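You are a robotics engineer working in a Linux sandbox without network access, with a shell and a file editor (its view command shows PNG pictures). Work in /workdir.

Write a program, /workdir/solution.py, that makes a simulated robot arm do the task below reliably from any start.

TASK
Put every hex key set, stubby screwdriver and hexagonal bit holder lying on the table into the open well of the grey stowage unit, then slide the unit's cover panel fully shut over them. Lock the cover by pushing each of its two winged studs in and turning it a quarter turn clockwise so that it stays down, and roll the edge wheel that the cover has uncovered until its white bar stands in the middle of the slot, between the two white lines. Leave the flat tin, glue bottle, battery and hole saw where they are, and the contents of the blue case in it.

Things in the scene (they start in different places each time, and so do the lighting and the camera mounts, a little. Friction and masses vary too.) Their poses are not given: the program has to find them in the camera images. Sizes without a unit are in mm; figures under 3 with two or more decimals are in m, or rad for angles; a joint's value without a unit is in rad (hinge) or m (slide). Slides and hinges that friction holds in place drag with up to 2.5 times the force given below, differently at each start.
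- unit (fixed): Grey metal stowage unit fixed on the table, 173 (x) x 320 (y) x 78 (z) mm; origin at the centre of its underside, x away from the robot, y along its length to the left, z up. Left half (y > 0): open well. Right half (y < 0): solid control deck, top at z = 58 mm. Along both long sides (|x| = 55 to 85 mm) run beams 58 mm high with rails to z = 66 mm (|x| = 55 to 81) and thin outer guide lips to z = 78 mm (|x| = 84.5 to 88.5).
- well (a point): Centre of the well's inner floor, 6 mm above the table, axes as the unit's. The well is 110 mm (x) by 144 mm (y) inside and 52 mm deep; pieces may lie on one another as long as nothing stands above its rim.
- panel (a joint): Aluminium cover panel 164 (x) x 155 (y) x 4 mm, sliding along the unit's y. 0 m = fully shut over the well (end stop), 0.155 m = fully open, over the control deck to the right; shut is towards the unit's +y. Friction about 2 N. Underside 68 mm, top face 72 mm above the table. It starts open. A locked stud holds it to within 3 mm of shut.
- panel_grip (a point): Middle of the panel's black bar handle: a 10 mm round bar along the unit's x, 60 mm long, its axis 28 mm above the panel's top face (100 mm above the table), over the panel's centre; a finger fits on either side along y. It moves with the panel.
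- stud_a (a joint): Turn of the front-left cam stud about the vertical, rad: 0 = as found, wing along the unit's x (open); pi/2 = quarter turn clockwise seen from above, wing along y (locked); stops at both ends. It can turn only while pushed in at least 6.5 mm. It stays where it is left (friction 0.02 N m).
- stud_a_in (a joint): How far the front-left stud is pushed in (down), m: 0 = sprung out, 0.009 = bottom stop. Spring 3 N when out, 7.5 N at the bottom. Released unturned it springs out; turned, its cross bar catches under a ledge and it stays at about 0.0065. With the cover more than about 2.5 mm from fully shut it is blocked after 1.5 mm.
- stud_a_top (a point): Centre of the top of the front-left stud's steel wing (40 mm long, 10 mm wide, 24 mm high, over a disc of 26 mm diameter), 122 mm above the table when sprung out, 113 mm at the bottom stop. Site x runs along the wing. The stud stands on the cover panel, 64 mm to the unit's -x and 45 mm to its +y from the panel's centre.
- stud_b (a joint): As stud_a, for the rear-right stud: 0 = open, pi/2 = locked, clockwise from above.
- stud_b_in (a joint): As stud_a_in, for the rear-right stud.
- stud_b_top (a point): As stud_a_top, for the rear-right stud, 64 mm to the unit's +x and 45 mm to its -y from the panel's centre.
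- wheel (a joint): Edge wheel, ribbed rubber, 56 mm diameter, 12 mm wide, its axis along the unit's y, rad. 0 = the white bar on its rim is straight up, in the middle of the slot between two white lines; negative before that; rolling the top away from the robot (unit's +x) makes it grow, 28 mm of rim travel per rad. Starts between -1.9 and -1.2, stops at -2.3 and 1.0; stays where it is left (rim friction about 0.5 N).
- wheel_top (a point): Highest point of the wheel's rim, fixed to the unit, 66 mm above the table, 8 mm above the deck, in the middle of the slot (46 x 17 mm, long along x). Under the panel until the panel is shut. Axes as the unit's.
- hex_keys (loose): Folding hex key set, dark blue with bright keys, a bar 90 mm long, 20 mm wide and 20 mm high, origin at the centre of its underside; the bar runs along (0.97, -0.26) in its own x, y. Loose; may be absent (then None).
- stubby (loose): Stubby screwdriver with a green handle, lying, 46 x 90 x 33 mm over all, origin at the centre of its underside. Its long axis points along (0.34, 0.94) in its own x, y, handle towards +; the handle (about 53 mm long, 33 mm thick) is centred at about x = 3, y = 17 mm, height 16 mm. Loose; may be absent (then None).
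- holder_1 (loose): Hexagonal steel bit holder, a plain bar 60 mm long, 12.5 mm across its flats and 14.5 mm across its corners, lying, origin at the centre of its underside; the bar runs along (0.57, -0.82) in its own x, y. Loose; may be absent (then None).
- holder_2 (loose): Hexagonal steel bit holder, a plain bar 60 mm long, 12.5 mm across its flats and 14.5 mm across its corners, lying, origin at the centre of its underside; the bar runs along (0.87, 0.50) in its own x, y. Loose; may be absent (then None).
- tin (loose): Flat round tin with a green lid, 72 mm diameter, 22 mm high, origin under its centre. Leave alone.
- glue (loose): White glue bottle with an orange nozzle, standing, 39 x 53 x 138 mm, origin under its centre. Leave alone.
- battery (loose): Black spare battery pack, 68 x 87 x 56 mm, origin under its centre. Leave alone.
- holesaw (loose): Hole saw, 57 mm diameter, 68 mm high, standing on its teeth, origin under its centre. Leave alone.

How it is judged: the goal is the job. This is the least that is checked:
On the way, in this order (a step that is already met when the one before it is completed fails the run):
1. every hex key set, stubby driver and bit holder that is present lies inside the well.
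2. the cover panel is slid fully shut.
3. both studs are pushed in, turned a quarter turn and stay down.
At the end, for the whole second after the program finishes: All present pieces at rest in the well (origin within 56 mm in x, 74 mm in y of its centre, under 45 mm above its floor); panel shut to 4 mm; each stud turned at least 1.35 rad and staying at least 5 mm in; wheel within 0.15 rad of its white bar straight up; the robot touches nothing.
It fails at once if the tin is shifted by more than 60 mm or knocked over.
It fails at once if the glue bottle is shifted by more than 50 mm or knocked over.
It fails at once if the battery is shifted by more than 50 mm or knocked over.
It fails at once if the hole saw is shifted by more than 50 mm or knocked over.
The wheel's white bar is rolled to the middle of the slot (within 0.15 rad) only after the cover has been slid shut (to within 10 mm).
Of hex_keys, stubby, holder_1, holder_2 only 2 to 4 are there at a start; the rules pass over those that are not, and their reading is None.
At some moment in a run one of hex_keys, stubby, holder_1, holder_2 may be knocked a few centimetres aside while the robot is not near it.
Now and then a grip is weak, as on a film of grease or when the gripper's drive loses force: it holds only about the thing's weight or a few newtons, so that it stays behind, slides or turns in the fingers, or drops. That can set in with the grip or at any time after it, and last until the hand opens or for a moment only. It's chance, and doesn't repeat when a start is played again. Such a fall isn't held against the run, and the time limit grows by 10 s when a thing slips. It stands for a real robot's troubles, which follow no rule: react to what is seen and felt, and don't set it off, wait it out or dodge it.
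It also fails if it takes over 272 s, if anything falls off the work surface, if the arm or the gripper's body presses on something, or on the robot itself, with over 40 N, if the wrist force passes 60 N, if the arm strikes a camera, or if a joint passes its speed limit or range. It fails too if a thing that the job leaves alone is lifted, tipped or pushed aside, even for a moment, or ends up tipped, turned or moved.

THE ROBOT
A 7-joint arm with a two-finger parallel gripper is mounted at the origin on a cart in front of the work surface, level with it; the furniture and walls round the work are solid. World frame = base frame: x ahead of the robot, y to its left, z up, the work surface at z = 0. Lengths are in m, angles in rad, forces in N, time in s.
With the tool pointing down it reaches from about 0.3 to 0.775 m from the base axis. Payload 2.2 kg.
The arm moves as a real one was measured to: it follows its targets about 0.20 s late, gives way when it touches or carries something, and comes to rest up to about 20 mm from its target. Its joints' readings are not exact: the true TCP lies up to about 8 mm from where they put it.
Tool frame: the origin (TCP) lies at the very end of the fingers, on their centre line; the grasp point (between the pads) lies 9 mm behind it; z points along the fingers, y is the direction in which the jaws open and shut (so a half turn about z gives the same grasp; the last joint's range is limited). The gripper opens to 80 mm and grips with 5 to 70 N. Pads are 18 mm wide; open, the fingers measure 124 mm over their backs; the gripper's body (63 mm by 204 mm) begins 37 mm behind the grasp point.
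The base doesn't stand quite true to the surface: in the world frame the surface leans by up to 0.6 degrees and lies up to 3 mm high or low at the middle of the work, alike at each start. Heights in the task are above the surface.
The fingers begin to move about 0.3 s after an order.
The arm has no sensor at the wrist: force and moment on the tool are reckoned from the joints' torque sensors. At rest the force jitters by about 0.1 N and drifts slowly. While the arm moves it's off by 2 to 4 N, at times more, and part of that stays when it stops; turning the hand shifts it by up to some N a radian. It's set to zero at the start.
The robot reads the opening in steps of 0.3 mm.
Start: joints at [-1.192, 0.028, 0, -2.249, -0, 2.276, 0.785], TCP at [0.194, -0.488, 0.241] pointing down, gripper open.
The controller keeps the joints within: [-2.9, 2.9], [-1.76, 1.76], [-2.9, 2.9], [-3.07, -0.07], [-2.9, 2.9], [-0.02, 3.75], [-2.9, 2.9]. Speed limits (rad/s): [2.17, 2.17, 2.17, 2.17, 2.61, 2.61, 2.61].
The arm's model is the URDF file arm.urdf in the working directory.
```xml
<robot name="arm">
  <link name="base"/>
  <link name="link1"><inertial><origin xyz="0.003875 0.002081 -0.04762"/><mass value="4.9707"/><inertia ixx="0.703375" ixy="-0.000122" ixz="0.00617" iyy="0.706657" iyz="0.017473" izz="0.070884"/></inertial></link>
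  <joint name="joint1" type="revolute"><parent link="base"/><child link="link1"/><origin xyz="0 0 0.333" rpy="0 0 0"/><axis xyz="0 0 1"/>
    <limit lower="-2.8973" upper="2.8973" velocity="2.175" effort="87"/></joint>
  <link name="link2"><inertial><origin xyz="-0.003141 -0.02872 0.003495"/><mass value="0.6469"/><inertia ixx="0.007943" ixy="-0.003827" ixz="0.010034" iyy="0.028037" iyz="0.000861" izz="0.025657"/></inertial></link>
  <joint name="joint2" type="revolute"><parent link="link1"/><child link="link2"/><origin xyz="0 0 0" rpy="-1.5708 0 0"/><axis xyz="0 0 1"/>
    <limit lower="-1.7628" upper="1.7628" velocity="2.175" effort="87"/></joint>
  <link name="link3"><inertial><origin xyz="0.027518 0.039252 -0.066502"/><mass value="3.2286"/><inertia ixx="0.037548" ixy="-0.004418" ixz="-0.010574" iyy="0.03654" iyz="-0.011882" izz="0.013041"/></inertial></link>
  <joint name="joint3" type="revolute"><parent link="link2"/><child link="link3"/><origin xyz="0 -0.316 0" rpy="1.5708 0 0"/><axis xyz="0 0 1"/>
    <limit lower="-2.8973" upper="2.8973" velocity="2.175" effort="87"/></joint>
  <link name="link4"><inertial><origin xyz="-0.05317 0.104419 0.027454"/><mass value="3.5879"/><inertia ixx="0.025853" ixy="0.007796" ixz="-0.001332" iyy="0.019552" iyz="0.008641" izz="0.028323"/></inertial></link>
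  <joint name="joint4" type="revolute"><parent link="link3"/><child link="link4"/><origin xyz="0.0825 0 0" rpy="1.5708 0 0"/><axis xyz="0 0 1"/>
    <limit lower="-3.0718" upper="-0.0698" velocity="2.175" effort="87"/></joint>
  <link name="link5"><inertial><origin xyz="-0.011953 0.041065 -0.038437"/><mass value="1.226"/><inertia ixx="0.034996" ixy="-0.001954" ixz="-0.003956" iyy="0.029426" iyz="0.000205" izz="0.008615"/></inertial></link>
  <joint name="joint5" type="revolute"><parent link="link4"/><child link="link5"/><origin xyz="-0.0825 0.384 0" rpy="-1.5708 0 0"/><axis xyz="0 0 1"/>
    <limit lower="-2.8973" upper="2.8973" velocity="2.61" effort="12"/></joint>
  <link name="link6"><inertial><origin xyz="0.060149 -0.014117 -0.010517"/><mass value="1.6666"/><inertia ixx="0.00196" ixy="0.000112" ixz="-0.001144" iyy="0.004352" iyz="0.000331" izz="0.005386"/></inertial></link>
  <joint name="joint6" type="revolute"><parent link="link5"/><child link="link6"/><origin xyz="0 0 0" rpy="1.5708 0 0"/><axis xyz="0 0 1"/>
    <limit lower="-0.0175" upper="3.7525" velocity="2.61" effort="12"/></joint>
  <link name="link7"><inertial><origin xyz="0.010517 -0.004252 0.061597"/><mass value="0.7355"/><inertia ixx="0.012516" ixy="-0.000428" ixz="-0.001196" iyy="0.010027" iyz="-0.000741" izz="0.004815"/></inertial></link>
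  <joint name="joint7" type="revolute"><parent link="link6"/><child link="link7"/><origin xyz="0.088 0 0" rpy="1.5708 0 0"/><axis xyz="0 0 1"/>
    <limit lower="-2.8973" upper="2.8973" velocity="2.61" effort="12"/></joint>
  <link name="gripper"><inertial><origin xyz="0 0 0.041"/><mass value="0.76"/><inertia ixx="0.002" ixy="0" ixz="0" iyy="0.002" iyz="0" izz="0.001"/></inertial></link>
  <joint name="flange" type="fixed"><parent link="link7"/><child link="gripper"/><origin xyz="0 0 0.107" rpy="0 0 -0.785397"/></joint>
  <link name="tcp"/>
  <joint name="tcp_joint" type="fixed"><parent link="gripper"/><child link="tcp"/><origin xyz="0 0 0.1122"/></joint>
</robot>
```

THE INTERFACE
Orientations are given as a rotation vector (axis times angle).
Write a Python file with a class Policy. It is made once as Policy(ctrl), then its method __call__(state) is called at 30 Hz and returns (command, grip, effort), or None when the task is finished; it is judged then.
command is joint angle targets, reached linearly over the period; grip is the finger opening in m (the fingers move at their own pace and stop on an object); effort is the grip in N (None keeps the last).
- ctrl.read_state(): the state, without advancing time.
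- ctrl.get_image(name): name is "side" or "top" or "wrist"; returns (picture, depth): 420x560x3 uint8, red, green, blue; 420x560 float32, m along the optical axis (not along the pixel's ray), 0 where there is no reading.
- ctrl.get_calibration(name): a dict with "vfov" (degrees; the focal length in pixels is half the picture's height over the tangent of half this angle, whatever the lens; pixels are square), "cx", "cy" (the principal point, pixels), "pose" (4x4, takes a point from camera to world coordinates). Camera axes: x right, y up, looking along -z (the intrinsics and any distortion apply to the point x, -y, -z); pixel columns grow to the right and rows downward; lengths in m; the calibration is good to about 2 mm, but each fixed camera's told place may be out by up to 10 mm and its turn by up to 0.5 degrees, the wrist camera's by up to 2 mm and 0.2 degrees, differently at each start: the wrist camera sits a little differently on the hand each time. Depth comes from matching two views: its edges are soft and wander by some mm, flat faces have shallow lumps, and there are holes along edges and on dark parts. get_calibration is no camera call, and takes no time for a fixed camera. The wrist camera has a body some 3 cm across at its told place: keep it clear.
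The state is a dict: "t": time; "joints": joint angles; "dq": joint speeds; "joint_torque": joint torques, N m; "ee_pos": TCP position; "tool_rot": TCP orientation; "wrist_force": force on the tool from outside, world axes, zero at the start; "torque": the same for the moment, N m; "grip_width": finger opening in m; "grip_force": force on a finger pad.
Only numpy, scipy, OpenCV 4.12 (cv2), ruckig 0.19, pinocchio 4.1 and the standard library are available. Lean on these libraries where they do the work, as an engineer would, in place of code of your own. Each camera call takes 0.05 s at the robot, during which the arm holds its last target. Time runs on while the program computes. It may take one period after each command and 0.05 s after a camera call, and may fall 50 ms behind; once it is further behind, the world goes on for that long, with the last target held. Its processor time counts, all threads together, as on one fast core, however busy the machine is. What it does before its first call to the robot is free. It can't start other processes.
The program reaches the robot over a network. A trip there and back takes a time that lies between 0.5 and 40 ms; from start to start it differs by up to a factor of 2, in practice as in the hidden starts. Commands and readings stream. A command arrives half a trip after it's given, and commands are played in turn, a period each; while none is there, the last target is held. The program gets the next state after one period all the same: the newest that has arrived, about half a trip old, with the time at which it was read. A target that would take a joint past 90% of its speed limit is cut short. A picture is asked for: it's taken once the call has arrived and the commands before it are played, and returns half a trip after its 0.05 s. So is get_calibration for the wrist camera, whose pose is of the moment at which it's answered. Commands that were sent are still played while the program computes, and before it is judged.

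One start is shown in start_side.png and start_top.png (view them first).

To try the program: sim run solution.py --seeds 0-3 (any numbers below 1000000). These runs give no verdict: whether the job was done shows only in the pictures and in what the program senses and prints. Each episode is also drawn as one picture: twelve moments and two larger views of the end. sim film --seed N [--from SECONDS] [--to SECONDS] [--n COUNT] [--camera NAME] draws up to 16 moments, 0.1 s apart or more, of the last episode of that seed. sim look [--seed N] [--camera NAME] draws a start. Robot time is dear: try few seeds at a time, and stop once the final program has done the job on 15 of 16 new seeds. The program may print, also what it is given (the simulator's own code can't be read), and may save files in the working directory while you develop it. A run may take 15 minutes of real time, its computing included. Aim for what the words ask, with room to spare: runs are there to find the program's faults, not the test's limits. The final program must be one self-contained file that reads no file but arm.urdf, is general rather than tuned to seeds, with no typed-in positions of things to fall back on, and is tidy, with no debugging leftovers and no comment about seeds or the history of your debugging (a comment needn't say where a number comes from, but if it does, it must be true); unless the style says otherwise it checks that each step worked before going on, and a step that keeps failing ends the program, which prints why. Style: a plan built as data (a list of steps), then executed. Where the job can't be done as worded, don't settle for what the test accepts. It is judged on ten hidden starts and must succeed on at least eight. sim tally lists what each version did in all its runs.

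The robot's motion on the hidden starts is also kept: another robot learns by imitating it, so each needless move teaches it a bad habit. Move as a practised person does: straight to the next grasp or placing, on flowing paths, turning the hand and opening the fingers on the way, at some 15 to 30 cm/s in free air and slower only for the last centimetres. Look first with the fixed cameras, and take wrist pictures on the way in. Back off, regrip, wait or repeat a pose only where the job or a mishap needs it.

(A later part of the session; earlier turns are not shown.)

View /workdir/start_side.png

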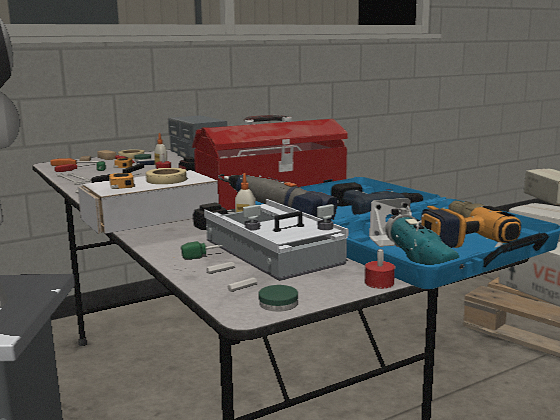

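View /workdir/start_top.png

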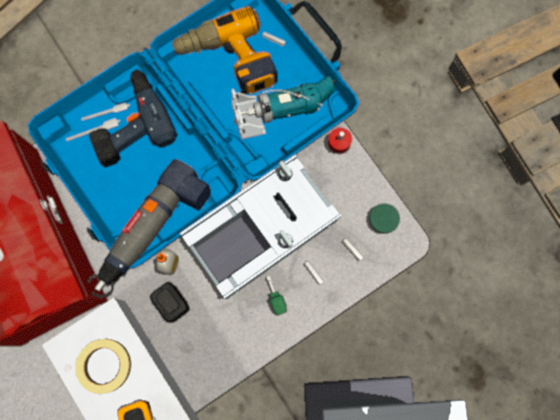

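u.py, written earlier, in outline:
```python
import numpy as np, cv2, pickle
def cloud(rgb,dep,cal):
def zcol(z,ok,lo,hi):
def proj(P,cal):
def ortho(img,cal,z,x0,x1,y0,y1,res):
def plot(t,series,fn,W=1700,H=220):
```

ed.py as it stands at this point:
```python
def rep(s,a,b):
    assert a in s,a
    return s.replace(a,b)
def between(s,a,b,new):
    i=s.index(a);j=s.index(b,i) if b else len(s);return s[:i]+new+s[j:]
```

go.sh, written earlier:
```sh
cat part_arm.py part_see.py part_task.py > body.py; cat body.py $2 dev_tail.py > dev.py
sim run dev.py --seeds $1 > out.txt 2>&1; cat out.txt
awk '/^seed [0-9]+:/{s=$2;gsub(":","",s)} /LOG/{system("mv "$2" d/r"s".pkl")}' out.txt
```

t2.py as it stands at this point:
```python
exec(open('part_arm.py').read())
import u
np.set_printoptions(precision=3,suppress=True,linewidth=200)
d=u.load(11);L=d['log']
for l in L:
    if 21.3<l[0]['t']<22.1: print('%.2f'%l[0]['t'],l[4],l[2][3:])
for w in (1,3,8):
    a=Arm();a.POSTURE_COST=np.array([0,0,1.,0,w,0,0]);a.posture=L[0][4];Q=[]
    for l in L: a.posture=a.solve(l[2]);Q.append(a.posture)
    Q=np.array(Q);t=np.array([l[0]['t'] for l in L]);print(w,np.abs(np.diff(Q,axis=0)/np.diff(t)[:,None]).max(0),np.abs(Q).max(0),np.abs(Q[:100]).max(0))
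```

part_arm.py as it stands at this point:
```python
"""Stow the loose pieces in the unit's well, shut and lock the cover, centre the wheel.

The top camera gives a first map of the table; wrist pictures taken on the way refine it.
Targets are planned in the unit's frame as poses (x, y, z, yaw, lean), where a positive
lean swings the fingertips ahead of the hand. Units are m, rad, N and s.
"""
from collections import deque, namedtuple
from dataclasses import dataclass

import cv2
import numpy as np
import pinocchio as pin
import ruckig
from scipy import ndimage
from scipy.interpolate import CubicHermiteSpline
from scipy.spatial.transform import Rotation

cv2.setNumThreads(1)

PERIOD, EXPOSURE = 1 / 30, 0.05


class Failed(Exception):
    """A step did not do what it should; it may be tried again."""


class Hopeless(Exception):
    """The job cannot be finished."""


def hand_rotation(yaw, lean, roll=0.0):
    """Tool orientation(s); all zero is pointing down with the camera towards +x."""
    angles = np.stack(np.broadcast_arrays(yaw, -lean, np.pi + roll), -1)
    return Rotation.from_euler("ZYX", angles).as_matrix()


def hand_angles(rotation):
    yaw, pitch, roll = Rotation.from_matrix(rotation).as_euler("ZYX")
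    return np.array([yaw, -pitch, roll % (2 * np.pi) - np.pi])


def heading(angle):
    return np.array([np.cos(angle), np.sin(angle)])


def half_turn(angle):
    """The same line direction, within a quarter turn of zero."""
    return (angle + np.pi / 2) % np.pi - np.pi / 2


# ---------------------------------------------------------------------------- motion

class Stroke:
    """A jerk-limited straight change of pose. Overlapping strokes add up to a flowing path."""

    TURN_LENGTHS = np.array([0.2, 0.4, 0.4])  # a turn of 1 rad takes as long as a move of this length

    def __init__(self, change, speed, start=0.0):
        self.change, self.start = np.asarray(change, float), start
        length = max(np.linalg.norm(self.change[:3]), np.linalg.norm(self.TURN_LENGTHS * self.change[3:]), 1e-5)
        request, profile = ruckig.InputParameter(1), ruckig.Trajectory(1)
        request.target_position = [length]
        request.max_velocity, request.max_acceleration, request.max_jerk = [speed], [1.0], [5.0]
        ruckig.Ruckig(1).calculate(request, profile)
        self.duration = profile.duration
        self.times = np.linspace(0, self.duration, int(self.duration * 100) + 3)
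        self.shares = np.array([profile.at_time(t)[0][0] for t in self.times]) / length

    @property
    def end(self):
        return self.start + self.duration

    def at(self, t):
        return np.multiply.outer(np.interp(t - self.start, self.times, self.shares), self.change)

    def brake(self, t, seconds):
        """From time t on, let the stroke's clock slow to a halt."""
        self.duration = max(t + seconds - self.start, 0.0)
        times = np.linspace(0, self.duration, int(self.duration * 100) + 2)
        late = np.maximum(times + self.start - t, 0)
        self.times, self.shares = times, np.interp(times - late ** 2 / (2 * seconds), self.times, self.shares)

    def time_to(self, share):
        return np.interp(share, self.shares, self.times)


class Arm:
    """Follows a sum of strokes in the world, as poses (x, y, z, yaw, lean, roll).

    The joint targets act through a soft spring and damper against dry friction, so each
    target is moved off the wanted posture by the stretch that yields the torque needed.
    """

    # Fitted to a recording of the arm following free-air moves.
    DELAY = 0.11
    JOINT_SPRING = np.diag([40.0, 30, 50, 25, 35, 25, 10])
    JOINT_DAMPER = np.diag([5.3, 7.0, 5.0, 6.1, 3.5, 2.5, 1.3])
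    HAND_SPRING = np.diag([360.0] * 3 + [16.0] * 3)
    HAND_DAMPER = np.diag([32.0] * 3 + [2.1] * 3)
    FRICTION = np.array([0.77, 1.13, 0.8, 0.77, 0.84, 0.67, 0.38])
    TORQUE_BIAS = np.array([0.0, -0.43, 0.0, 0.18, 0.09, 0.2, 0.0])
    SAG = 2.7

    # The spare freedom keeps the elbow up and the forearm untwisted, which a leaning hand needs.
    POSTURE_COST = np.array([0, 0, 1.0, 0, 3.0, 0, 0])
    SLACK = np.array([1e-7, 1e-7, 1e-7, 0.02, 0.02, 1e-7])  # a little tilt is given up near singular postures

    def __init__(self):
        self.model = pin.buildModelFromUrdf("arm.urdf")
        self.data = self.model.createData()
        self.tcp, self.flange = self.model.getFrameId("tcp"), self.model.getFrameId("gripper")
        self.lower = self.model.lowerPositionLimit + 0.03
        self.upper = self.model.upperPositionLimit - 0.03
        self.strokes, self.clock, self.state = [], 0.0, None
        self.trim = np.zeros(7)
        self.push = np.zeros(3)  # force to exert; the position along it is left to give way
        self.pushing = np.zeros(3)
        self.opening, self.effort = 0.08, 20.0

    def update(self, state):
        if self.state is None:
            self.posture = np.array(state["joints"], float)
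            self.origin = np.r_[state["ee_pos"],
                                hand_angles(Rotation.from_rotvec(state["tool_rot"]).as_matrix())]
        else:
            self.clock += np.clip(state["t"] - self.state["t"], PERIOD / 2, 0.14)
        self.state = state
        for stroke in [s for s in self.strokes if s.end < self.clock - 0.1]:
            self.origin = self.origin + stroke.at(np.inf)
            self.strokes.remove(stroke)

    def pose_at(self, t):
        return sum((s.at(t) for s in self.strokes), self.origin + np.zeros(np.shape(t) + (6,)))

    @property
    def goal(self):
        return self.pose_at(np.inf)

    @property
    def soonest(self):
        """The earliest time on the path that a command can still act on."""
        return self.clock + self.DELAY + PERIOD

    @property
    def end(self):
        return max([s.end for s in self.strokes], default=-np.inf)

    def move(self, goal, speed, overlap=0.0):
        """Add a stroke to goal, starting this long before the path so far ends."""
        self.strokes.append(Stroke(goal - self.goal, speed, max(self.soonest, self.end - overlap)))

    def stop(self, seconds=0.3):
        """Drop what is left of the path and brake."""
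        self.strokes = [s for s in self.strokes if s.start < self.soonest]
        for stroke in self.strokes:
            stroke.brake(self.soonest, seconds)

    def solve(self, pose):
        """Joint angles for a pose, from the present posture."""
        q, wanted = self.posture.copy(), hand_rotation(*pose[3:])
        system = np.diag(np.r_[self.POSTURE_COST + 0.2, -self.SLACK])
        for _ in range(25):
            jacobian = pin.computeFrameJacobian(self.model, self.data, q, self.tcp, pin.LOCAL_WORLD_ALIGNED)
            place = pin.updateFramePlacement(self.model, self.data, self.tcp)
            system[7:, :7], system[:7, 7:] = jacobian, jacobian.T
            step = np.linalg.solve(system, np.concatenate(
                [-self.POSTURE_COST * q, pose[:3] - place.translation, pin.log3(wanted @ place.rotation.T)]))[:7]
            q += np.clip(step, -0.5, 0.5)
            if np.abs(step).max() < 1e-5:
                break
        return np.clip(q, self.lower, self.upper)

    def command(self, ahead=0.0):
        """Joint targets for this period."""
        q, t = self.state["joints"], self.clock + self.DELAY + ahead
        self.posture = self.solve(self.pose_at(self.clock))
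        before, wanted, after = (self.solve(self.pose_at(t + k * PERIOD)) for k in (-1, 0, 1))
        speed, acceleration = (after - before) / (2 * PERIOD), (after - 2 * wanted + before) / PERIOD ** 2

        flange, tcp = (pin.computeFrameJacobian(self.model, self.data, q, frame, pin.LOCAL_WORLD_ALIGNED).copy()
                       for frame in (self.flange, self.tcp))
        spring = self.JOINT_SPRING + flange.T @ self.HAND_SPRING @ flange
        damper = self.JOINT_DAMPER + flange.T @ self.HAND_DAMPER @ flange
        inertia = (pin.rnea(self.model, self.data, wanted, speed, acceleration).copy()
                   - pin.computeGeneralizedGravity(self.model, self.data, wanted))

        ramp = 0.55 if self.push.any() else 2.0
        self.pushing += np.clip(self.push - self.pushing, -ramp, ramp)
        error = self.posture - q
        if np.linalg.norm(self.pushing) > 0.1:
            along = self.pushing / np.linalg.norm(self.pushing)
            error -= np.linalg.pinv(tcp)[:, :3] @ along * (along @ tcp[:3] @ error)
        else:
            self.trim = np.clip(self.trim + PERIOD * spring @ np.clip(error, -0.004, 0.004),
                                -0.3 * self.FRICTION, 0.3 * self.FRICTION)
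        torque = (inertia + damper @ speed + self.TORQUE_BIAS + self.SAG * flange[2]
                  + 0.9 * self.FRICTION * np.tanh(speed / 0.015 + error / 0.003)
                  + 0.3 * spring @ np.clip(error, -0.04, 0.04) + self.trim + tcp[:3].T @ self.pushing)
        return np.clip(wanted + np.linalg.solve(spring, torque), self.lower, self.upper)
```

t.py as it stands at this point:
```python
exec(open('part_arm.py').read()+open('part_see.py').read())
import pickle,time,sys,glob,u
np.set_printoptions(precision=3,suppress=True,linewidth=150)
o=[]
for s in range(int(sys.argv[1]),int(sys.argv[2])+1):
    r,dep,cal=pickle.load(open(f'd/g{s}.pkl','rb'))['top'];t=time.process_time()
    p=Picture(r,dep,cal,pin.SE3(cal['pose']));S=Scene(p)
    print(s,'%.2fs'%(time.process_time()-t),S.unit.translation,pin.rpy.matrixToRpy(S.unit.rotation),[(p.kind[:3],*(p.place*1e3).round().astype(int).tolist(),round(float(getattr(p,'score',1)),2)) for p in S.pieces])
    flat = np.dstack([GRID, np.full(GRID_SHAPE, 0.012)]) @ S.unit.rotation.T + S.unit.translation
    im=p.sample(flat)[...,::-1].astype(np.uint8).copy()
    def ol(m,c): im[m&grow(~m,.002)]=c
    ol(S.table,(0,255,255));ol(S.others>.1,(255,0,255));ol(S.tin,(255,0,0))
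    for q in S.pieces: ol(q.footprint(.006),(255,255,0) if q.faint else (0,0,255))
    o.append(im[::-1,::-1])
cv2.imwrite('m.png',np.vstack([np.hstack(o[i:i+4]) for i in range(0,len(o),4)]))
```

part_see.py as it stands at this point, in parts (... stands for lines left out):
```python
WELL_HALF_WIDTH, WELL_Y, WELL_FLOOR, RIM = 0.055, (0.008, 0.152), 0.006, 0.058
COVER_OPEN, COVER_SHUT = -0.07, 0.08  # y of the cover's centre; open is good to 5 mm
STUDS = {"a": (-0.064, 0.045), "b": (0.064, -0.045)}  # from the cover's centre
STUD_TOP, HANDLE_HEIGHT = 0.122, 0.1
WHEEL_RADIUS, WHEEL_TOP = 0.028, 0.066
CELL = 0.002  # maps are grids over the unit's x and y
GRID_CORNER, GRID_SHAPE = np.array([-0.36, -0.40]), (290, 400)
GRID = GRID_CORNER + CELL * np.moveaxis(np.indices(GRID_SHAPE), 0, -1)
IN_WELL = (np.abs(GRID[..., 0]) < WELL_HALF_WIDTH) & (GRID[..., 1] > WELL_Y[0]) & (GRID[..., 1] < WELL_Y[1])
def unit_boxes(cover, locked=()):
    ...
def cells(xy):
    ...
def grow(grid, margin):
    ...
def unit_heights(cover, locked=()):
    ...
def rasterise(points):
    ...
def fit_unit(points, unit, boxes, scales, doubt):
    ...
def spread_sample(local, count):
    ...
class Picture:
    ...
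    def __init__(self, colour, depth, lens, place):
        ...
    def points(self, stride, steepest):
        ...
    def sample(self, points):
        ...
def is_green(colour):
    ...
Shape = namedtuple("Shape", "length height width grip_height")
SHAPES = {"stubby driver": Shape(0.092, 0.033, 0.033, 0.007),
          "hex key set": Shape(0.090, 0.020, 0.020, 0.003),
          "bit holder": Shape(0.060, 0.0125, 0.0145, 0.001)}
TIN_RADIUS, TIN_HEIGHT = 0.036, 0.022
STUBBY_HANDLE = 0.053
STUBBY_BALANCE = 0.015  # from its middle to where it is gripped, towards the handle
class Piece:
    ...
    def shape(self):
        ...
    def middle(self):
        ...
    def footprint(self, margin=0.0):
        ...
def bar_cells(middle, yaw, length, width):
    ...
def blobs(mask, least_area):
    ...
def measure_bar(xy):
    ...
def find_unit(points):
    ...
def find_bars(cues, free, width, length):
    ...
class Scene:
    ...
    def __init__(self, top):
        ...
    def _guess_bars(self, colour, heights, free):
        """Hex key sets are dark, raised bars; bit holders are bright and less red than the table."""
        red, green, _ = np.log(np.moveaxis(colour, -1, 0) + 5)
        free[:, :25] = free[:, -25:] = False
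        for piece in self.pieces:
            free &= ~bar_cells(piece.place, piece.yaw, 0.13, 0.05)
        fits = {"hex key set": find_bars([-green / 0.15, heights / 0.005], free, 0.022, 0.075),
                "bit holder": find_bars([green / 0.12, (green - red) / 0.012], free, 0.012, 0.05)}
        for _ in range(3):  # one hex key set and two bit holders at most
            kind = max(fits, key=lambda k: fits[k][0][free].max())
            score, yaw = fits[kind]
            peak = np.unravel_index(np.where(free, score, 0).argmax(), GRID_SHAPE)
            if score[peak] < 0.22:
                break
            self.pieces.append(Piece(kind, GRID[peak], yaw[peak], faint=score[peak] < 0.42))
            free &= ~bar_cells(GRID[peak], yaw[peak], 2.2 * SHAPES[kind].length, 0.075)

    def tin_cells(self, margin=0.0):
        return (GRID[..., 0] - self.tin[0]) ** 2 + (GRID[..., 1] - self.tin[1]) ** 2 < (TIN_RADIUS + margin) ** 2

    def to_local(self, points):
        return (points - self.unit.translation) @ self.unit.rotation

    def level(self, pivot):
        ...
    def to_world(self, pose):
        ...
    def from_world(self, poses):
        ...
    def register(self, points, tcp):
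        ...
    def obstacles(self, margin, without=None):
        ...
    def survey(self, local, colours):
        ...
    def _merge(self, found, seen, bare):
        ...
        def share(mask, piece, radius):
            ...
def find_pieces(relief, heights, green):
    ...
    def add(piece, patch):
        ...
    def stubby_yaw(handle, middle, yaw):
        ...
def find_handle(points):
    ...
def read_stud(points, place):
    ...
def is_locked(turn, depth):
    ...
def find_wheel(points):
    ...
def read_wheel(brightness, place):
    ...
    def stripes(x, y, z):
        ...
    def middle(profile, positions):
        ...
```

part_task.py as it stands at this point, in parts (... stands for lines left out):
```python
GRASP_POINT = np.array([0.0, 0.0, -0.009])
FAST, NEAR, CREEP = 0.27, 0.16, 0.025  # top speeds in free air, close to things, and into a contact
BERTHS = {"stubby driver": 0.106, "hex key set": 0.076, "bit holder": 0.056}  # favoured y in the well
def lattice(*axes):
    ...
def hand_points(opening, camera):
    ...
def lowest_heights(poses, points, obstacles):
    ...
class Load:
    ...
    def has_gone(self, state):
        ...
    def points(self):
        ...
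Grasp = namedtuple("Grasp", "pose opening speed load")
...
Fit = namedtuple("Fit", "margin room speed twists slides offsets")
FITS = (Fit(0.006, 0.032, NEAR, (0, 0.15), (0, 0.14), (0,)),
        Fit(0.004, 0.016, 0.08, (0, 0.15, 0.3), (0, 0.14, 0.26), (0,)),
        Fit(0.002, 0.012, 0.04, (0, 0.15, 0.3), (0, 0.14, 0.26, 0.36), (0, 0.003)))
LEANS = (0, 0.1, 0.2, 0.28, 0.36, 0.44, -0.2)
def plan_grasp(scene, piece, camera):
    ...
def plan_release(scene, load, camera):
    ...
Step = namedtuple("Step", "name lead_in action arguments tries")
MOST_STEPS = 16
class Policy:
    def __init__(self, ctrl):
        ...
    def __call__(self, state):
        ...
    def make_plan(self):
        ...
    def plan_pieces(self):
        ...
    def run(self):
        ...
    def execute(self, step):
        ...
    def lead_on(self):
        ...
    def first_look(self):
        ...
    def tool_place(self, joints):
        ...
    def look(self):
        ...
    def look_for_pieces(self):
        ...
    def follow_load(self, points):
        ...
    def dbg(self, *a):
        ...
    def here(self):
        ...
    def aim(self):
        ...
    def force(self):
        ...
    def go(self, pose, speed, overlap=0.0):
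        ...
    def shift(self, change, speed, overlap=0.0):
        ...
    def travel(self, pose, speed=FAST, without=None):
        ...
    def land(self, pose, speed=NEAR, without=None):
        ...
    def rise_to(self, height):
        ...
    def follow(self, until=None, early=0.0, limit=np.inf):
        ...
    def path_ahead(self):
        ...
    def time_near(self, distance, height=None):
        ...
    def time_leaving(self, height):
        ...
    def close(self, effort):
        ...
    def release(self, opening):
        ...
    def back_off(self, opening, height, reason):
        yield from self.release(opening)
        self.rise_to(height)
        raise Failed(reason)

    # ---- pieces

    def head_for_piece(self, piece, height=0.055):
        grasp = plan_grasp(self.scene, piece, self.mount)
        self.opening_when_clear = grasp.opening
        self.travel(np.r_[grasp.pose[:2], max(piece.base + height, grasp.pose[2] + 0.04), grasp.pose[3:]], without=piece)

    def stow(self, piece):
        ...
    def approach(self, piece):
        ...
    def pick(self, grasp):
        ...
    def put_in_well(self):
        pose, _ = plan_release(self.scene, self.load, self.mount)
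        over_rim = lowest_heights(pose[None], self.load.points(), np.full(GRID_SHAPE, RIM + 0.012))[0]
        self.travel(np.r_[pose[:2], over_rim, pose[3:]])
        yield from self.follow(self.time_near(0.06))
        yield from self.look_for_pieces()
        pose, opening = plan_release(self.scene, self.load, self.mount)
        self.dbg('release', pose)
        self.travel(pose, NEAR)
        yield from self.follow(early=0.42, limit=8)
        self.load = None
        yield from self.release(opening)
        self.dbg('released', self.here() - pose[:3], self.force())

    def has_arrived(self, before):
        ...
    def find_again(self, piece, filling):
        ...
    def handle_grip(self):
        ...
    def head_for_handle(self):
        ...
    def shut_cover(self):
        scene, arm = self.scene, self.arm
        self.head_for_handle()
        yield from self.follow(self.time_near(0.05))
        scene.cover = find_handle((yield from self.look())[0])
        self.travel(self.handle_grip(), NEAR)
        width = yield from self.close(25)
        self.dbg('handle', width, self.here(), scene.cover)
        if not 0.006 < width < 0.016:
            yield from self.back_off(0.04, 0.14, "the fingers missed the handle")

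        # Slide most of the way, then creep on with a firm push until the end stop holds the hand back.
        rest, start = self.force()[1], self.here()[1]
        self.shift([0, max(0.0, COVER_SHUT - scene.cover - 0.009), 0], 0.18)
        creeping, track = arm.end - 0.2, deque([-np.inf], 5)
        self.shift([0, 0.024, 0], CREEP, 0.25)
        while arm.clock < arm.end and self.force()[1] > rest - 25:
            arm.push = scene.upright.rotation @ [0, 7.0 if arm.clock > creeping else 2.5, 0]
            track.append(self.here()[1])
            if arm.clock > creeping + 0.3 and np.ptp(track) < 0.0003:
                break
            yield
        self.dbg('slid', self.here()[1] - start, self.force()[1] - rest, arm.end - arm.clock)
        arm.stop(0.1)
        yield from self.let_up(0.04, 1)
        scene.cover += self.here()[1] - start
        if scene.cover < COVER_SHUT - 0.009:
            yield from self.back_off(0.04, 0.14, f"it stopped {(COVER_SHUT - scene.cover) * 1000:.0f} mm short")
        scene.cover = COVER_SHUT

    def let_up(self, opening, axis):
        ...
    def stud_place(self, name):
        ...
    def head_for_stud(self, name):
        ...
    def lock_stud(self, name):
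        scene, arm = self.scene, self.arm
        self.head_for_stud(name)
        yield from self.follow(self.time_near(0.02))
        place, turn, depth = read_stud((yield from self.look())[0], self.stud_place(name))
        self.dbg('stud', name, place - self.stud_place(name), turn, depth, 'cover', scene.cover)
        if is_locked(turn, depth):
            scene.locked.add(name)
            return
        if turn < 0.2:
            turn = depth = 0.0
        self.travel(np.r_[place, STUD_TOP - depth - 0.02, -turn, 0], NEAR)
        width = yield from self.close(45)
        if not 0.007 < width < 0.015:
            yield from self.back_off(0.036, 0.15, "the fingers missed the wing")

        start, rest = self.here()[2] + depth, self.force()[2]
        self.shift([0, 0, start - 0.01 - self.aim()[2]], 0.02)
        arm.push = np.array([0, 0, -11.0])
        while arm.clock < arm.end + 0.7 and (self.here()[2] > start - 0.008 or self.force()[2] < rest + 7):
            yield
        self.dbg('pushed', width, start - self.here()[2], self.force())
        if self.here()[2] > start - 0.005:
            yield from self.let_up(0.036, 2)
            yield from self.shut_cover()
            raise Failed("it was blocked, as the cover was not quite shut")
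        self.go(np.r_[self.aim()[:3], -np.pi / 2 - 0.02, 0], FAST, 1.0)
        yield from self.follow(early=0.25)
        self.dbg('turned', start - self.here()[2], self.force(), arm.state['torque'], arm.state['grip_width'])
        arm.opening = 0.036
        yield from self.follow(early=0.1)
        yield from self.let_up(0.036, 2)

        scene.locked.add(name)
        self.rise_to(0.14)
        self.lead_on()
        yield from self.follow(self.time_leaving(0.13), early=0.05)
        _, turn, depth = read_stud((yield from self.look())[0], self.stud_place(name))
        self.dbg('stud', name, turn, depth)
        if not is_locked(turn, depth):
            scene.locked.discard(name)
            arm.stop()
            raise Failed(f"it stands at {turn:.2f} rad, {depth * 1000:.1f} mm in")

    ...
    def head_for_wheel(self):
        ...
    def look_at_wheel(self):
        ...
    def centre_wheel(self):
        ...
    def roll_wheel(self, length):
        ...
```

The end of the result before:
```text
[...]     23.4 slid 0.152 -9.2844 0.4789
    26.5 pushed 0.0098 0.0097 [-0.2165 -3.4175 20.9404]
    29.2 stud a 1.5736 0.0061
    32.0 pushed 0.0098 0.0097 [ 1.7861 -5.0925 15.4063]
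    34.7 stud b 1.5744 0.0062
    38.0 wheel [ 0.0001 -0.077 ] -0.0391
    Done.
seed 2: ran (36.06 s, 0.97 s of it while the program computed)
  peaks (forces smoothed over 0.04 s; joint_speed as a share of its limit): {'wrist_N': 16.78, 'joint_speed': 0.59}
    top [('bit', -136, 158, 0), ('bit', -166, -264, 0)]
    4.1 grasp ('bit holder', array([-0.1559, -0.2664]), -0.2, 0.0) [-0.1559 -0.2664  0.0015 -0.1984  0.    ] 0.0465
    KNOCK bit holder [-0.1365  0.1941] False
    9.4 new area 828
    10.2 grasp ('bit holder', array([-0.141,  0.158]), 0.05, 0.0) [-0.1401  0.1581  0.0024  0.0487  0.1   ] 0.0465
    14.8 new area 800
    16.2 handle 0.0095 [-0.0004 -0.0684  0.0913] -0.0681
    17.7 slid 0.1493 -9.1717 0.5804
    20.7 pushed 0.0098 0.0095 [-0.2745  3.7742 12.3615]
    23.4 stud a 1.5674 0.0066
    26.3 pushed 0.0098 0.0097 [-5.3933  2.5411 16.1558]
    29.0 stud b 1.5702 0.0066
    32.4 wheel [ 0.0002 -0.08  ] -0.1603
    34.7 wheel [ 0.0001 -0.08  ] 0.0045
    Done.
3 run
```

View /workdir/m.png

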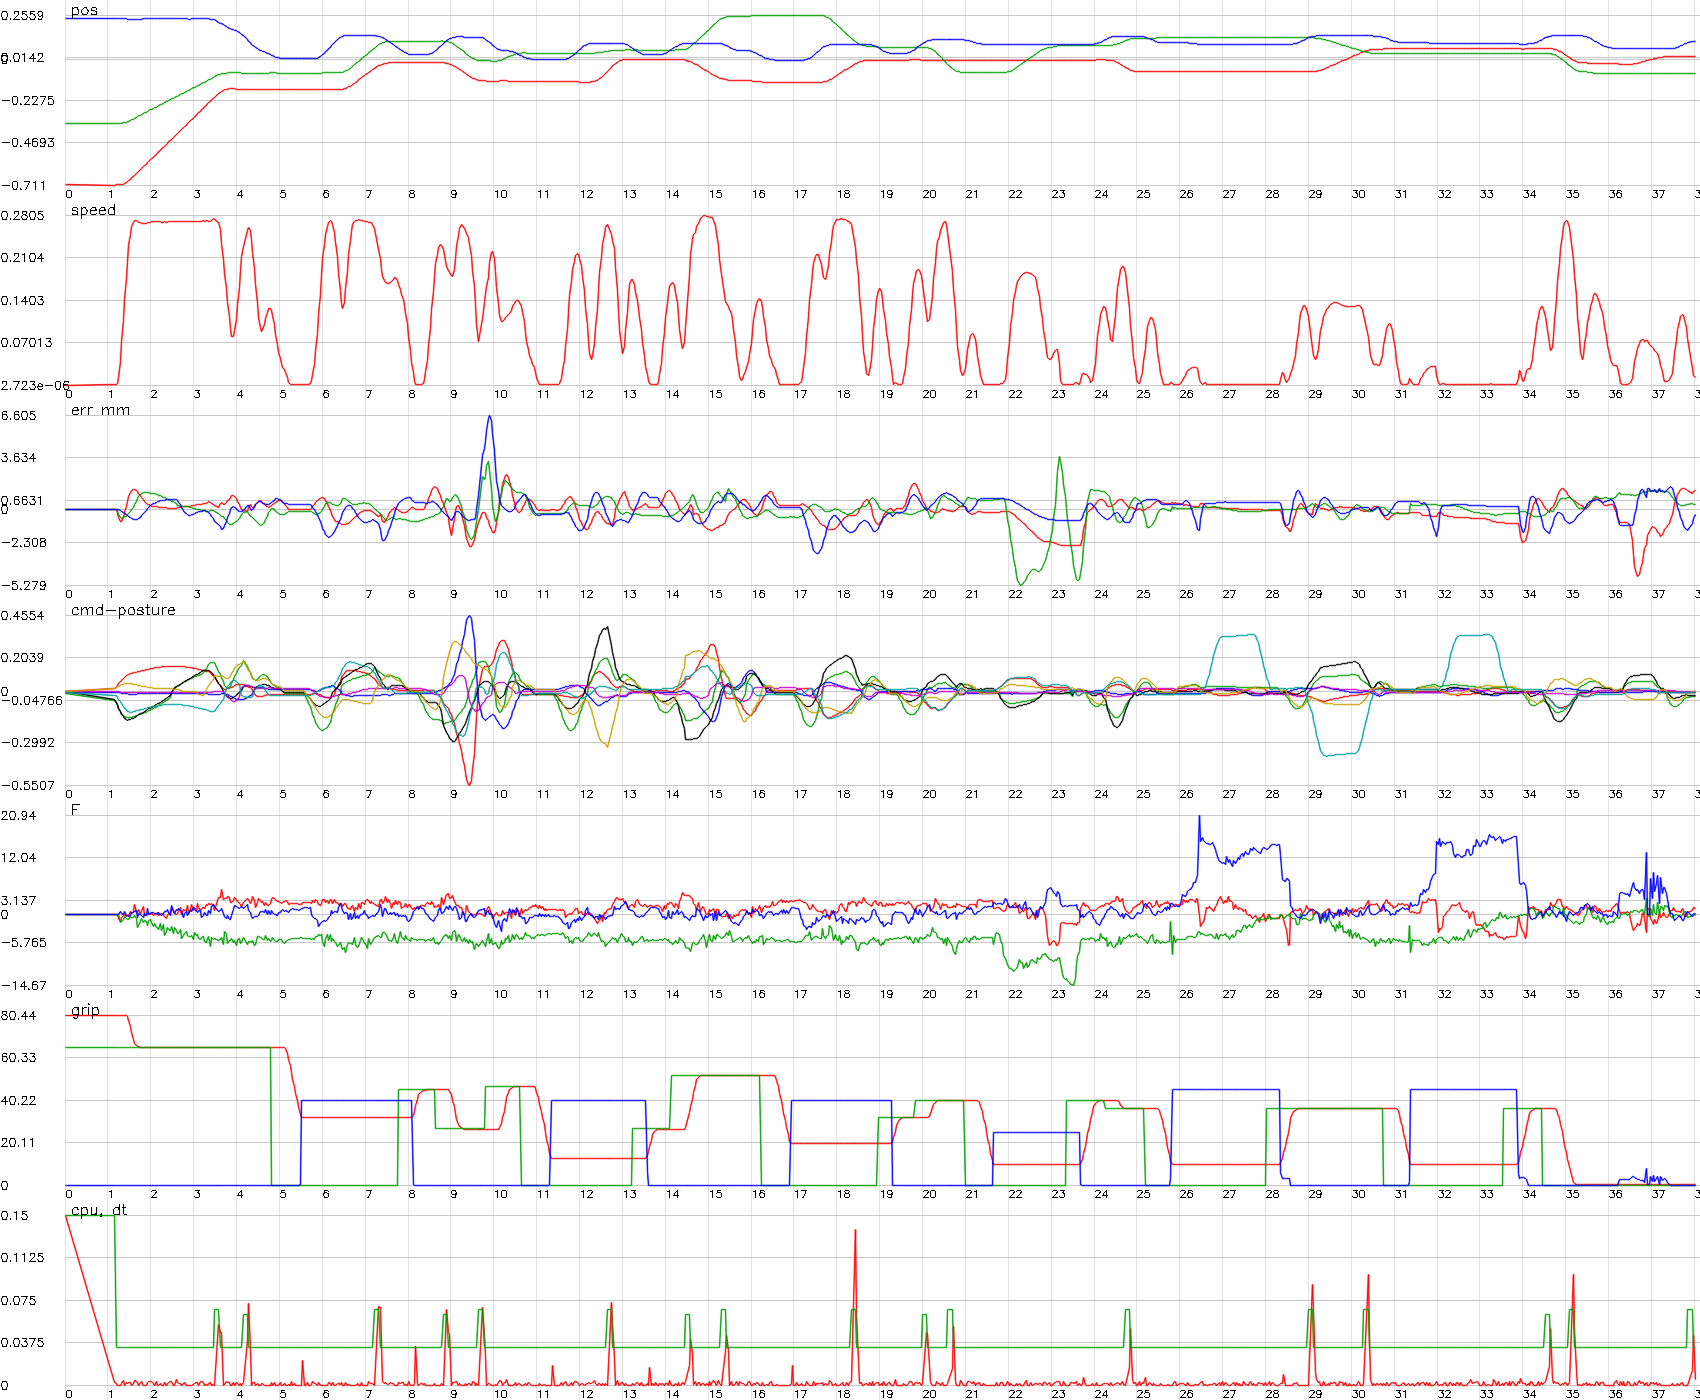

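```bash
cd /workdir; cat > t2.py <<'E'
exec(open('part_arm.py').read())
import u
np.set_printoptions(precision=2,suppress=True,linewidth=200)
Ls=[[l for l in u.load(s)['log'] if l[0]['t']<22] for s in (13,11,12,44,45,47,31)]
for w,sl in ((3,.02),(1,.02),(1,.05),(.5,.05),(.3,.03),(.5,.1),(1.5,.1)):
    V=[];E=[];A=[]
    for L in Ls:
        a=Arm();a.POSTURE_COST=np.array([0,0,1.,0,w,0,0]);a.SLACK=np.array([1e-7]*3+[sl,sl,1e-7]);a.posture=L[0][4];Q=[]
        for l in L:
            a.posture=a.solve(l[2]);Q.append(a.posture)
            if l[2][2]<.01: E.append(np.linalg.norm(pin.log3(a.data.oMf[a.tcp].rotation.T@hand_rotation(*l[2][3:]))))
        Q=np.array(Q);t=np.array([l[0]['t'] for l in L]);v=np.diff(Q,axis=0)/np.diff(t)[:,None];V.append(np.abs(v).max(0));A.append(np.abs(np.diff(v,axis=0)/np.diff(t)[1:,None]).max(0))
    print(w,sl,np.max(V,0),np.max(A,0).round(),'tilt err %.3f'%max(E))
E
python3 t2.py
```

```text
3 0.02 [2.4  0.92 1.97 1.32 0.5  1.29 1.73] [27.  9. 23.  9.  5.  9. 38.] tilt err 0.008
1 0.02 [2.96 0.92 2.36 1.32 2.04 1.29 2.04] [47.  9. 40.  9. 38.  9. 45.] tilt err 0.008
1 0.05 [1.27 0.92 0.98 1.32 1.4  1.29 1.98] [16.  9. 16.  9. 11.  9. 34.] tilt err 0.016
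0.5 0.05 [ 4.76  1.14  2.26  1.32 12.5   3.34  9.51] [132.  26.  77.  32. 338.  82. 263.] tilt err 0.016
0.3 0.03 [ 7.28  2.05  3.36  2.24 37.23  5.9  29.87] [ 238.   45.   91.   73. 1116.  166.  896.] tilt err 0.011
0.5 0.1 [1.23 0.92 0.63 1.32 3.3  1.43 2.41] [16. 10.  9.  9. 48. 16. 42.] tilt err 0.027
1.5 0.1 [0.91 0.92 0.56 1.32 0.49 1.29 1.81] [ 6.  9.  3.  9.  3.  9. 42.] tilt err 0.027
```

```bash
cd /workdir; export OMP_NUM_THREADS=1 OPENBLAS_NUM_THREADS=1; python3 - <<'E'
from ed import *
s=open('part_arm.py').read()
s=rep(s,"0, 3.0, 0, 0]","0, 1.5, 0, 0]").replace("0.02, 0.02, 1e-7","0.08, 0.08, 1e-7")
open('part_arm.py','w').write(s)
s=open('part_see.py').read()
s=between(s,"            self.pieces.append(Piece(kind, GRID[peak]","    def tin_cells",'''            around = bar_cells(GRID[peak], yaw[peak], 2.2 * SHAPES[kind].length, 0.075) & free
            place = np.average(GRID[around], axis=0, weights=np.maximum(score[around] - 0.6 * score[peak], 0))
            self.pieces.append(Piece(kind, place, yaw[peak], faint=score[peak] < 0.42))
            free &= ~around

''')
open('part_see.py','w').write(s)
s=open('part_task.py').read()
s=rep(s,"self.follow(self.time_near(0.06))","self.follow(self.time_near(0.055 if self.scene.doubt > 0.01 else 0.08))")
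s=rep(s,"def head_for_piece(self, piece, height=0.055):","def head_for_piece(self, piece, height=0.045):")
s=rep(s,"grasp.pose[2] + 0.04), grasp.pose[3:]]","grasp.pose[2] + 0.035), grasp.pose[3:]]")
s=rep(s,"""        self.head_for_handle()
        yield from self.follow(self.time_near(0.05))""","""        self.head_for_handle()
        yield from self.follow(self.time_near(0.06))""")
s=rep(s,"self.follow(self.time_near(0.02))","self.follow(self.time_near(0.025))")
open('part_task.py','w').write(s)
E
python3 t.py 1 20 | cut -d']' -f3- | sed 's/, 1.0//g' | sed -n '1p;7p;9p;13p;15p;20p'
sh go.sh 30,32,33,34 inj.py | grep -vE "load tip|release|turned|on wheel|rolled|LOG|printed|stud . |pushed|drawn|None|slipped|handle|slid" | cut -c1-150
```

```text
 [('stu', -166, -148), ('bit', -143, 166), ('hex', -149, -41)]
seed 30: ran (56.72 s, 0.43 s of it while the program computed)
  peaks (forces smoothed over 0.04 s; joint_speed as a share of its limit): {'wrist_N': 14.83, 'joint_speed': 0.59}
    top [('stu', -162, -272, 0), ('bit', -166, 46, 0), ('bit', -156, -57, 0), ('hex', -168, -160, 1)]
    3.5 grasp ('stubby driver', array([-0.1605, -0.2798]), 0.13, 0.0) [-0.1605 -0.2798  0.007   0.1302  0.    ] 0.065
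    4.7 closed 0.0324 [-0.0004 -0.0006 -0.0002] [-2.7904 -1.9204  1.1656]
    INJECTED drop at [-0.1403 -0.2247  0.1221]
    Try 1 to stow the stubby driver: it does not lie in the well
    7.3 grasp ('stubby driver', array([-0.1767, -0.2541]), -0.13, 0.0) [-0.1767 -0.2541  0.007  -0.1264  0.    ] 0.065
    8.4 closed 0.0324 [-0.0002  0.0001 -0.0003] [-1.6732 -0.9522  2.2749]
    INJECTED drop at [-0.1571 -0.2087  0.1154]
    Try 2 to stow the stubby driver: it does not lie in the well
    11.0 grasp ('stubby driver', array([-0.1908, -0.246 ]), -0.22, 0.0) [-0.1908 -0.246   0.007  -0.2186  0.    ] 0.065
    12.2 closed 0.032 [-0.0003 -0.0002 -0.0003] [-3.7807 -0.8087  0.7904]
    INJECTED drop at [-0.1763 -0.216   0.0995]
    Try 3 to stow the stubby driver: it does not lie in the well
    14.9 grasp ('stubby driver', array([-0.1966, -0.2513]), -0.63, 0.0) [-0.1966 -0.2513  0.007  -0.6295  0.    ] 0.065
    16.1 closed 0.032 [-0.0001  0.0001 -0.0003] [-2.0086 -0.0158  2.0856]
    19.8 new area 1588
    20.6 grasp ('bit holder', array([-0.1509, -0.0529]), 0.31, 0.0) [-0.1492 -0.0523  0.0033  0.3137  0.2   ] 0.0465
    21.8 closed 0.0128 [0.0005 0.0004 0.0004] [-2.443  -3.0778 -0.788 ]
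    25.1 new area 904
    25.6 grasp ('bit holder', array([-0.1667,  0.0488]), 0.28, 0.0) [-0.1658  0.0491  0.0024  0.2756  0.1   ] 0.0465
    26.8 closed 0.0128 [0.0006 0.0014 0.0009] [-1.6282 -0.783   1.6564]
    29.8 new area 784
    30.9 grasp ('hex key set', array([-0.1382, -0.1604]), 0.12, 0.0) [-0.1373 -0.1603  0.003   0.1247  0.1   ] 0.052
    32.1 closed 0.0196 [0.0006 0.0013 0.0004] [-2.2184 -0.6491 -0.1513]
    35.6 new area 2612
    53.0 wheel [-0.0003 -0.078 ] 0.2898
    55.4 wheel [ 0.0002 -0.079 ] -0.0284
    Done.
seed 32: ran (44.13 s, 0.37 s of it while the program computed)
  peaks (forces smoothed over 0.04 s; joint_speed as a share of its limit): {'wrist_N': 20.44, 'joint_speed': 0.59}
    top [('bit', -146, 53, 0), ('bit', -149, 161, 0)]
    4.2 grasp ('bit holder', array([-0.1508,  0.0603]), -0.29, 0.0) [-0.1491  0.0598  0.0033 -0.2888  0.2   ] 0.0465
    5.4 closed 0.0128 [ 0.0003  0.0001 -0.0001] [ 1.657  -0.6492  0.1891]
    INJECTED drop at [-0.0043  0.0545  0.0943]
    7.9 new area 876
    9.2 grasp ('bit holder', array([-0.1445,  0.1631]), -0.17, 0.0) [-0.1427  0.1628  0.0033 -0.1662  0.2   ] 0.0465
    10.4 closed 0.0128 [ 0.0005 -0.0007  0.0004] [3.1479 0.7522 0.9041]
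    INJECTED drop at [-0.0368  0.104   0.0929]
    Try 1 to stow the bit holder: it does not lie in the well
    13.7 grasp ('bit holder', array([-0.1397,  0.1379]), -0.13, 0.0) [-0.1389  0.1378  0.0024 -0.1278  0.1   ] 0.0465
    15.1 closed 0.0128 [ 0.0001 -0.     -0.0001] [3.3353 0.1419 0.1864]
    INJECTED drop at [-0.0439  0.1005  0.093 ]
    Try 2 to stow the bit holder: it does not lie in the well
    18.3 grasp ('bit holder', array([-0.1357,  0.1333]), -0.11, 0.0) [-0.1348  0.1332  0.0024 -0.1131  0.1   ] 0.0465
    19.6 closed 0.0128 [ 0.0001 -0.0002 -0.    ] [2.8586 0.4608 0.0818]
    22.6 new area 836
    40.3 wheel [-0.0003 -0.08  ] -0.3856
    42.8 wheel [-0.0001 -0.081 ] 0.0103
    Done.
seed 33: ran (35.75 s, 0.51 s of it while the program computed)
  peaks (forces smoothed over 0.04 s; joint_speed as a share of its limit): {'wrist_N': 3.15, 'joint_speed': 0.58}
    top [('stu', -185, 224, 0), ('hex', -129, -202, 0), ('bit', -161, 111, 0), ('bit', -166, 9, 0)]
    3.8 grasp ('hex key set', array([-0.1553, -0.2038]), 0.07, 0.0) [-0.1553 -0.2038  0.003   0.0656  0.    ] 0.052
    5.0 closed 0.0196 [-0.0004 -0.0006 -0.0001] [-2.398  -2.5412  0.2077]
    INJECTED drop at [-0.0082  0.0539  0.1371]
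    7.8 new area 1572
    9.1 look again ('hex key set', array([-0.0144,  0.0402]), -0.48, 0.039)
    10.6 look again ('hex key set', array([-0.0144,  0.0402]), -0.48, 0.039)
    11.5 look again ('hex key set', array([-0.0144,  0.0402]), -0.48, 0.039)
    Try 1 to stow the hex key set: it is no longer to be seen
    13.5 look again ('hex key set', array([-0.0144,  0.0402]), -0.48, 0.039)
    14.9 look again ('hex key set', array([-0.0144,  0.0402]), -0.48, 0.039)
    15.8 look again ('hex key set', array([-0.0144,  0.0402]), -0.48, 0.039)
    Try 2 to stow the hex key set: it is no longer to be seen
    18.0 look again ('hex key set', array([-0.0144,  0.0402]), -0.48, 0.039)
    19.4 look again ('hex key set', array([-0.0144,  0.0402]), -0.48, 0.039)
    20.3 look again ('hex key set', array([-0.0144,  0.0402]), -0.48, 0.039)
    Try 3 to stow the hex key set: it is no longer to be seen
    22.3 look again ('hex key set', array([-0.0144,  0.0402]), -0.48, 0.039)
    23.8 look again ('hex key set', array([-0.0144,  0.0402]), -0.48, 0.039)
    24.7 look again ('hex key set', array([-0.0144,  0.0402]), -0.48, 0.039)
    Try 4 to stow the hex key set: it is no longer to be seen
    26.7 look again ('hex key set', array([-0.0144,  0.0402]), -0.48, 0.039)
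    28.1 look again ('hex key set', array([-0.0144,  0.0402]), -0.48, 0.039)
    29.1 look again ('hex key set', array([-0.0144,  0.0402]), -0.48, 0.039)
    Try 5 to stow the hex key set: it is no longer to be seen
    31.1 look again ('hex key set', array([-0.0144,  0.0402]), -0.48, 0.039)
    32.5 look again ('hex key set', array([-0.0144,  0.0402]), -0.48, 0.039)
    33.4 look again ('hex key set', array([-0.0144,  0.0402]), -0.48, 0.039)
    Try 6 to stow the hex key set: it is no longer to be seen
    Stopped: could not stow the hex key set in 6 tries
seed 34: ran (47.93 s, 0.29 s of it while the program computed)
  peaks (forces smoothed over 0.04 s; joint_speed as a share of its limit): {'wrist_N': 15.65, 'joint_speed': 0.59}
    top [('stu', -159, 173, 0), ('bit', -149, -142, 0), ('hex', -155, 72, 0)]
    3.6 grasp ('bit holder', array([-0.1515, -0.1447]), 0.23, 0.0) [-0.1497 -0.1443  0.0033  0.2263  0.2   ] 0.0465
    4.8 closed 0.0128 [-0.0001  0.0013  0.0001] [ 2.2623 -0.2881 -1.3898]
    INJECTED drop at [-0.0337  0.0096  0.1402]
    Try 1 to stow the bit holder: it does not lie in the well
    8.1 grasp ('bit holder', array([-0.055 , -0.0249]), 0.23, 0.123) [-0.055  -0.0249  0.1242  0.2343  0.    ] 0.0465
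    9.3 closed 0.0128 [ 0.0003 -0.0004  0.0001] [ 1.4132 -0.0695  0.5712]
    INJECTED drop at [-0.0069  0.0467  0.1291]
    11.4 new area 584
    12.6 grasp ('hex key set', array([-0.1571,  0.0721]), 0.07, 0.0) [-0.1562  0.0721  0.0032  0.0709  0.1   ] 0.052
    13.8 closed 0.0196 [ 0.0003 -0.0002  0.0001] [ 2.9623 -1.6396 -0.5015]
    INJECTED drop at [-0.0358  0.0761  0.0934]
    Try 1 to stow the hex key set: it does not lie in the well
    17.2 grasp ('hex key set', array([-0.177 ,  0.0712]), 0.03, 0.0) [-0.177   0.0712  0.003   0.0326  0.    ] 0.052
    18.4 closed 0.0196 [0.0008 0.0008 0.0008] [ 1.8184 -1.1908  0.252 ]
    21.8 new area 1560
    22.5 grasp ('stubby driver', array([-0.1597,  0.1752]), 0.24, 0.0) [-0.1597  0.1752  0.007   0.2431  0.    ] 0.065
    23.7 closed 0.032 [0.0003 0.0004 0.0005] [ 2.2385 -1.0702 -0.0694]
    26.7 new area 1592
    44.3 wheel [-0.0001 -0.08  ] -0.0947
    46.6 wheel [ 0.0001 -0.081 ] -0.0002
    Done.
4 run
Traceback (most recent call last):
  File "/workdir/t.py", line 12, in <module>
    ol(S.table,(0,255,255));ol(S.others>.1,(255,0,255));ol(S.tin,(255,0,0))
       ^^^^^^^
AttributeError: 'Scene' object has no attribute 'table'
```

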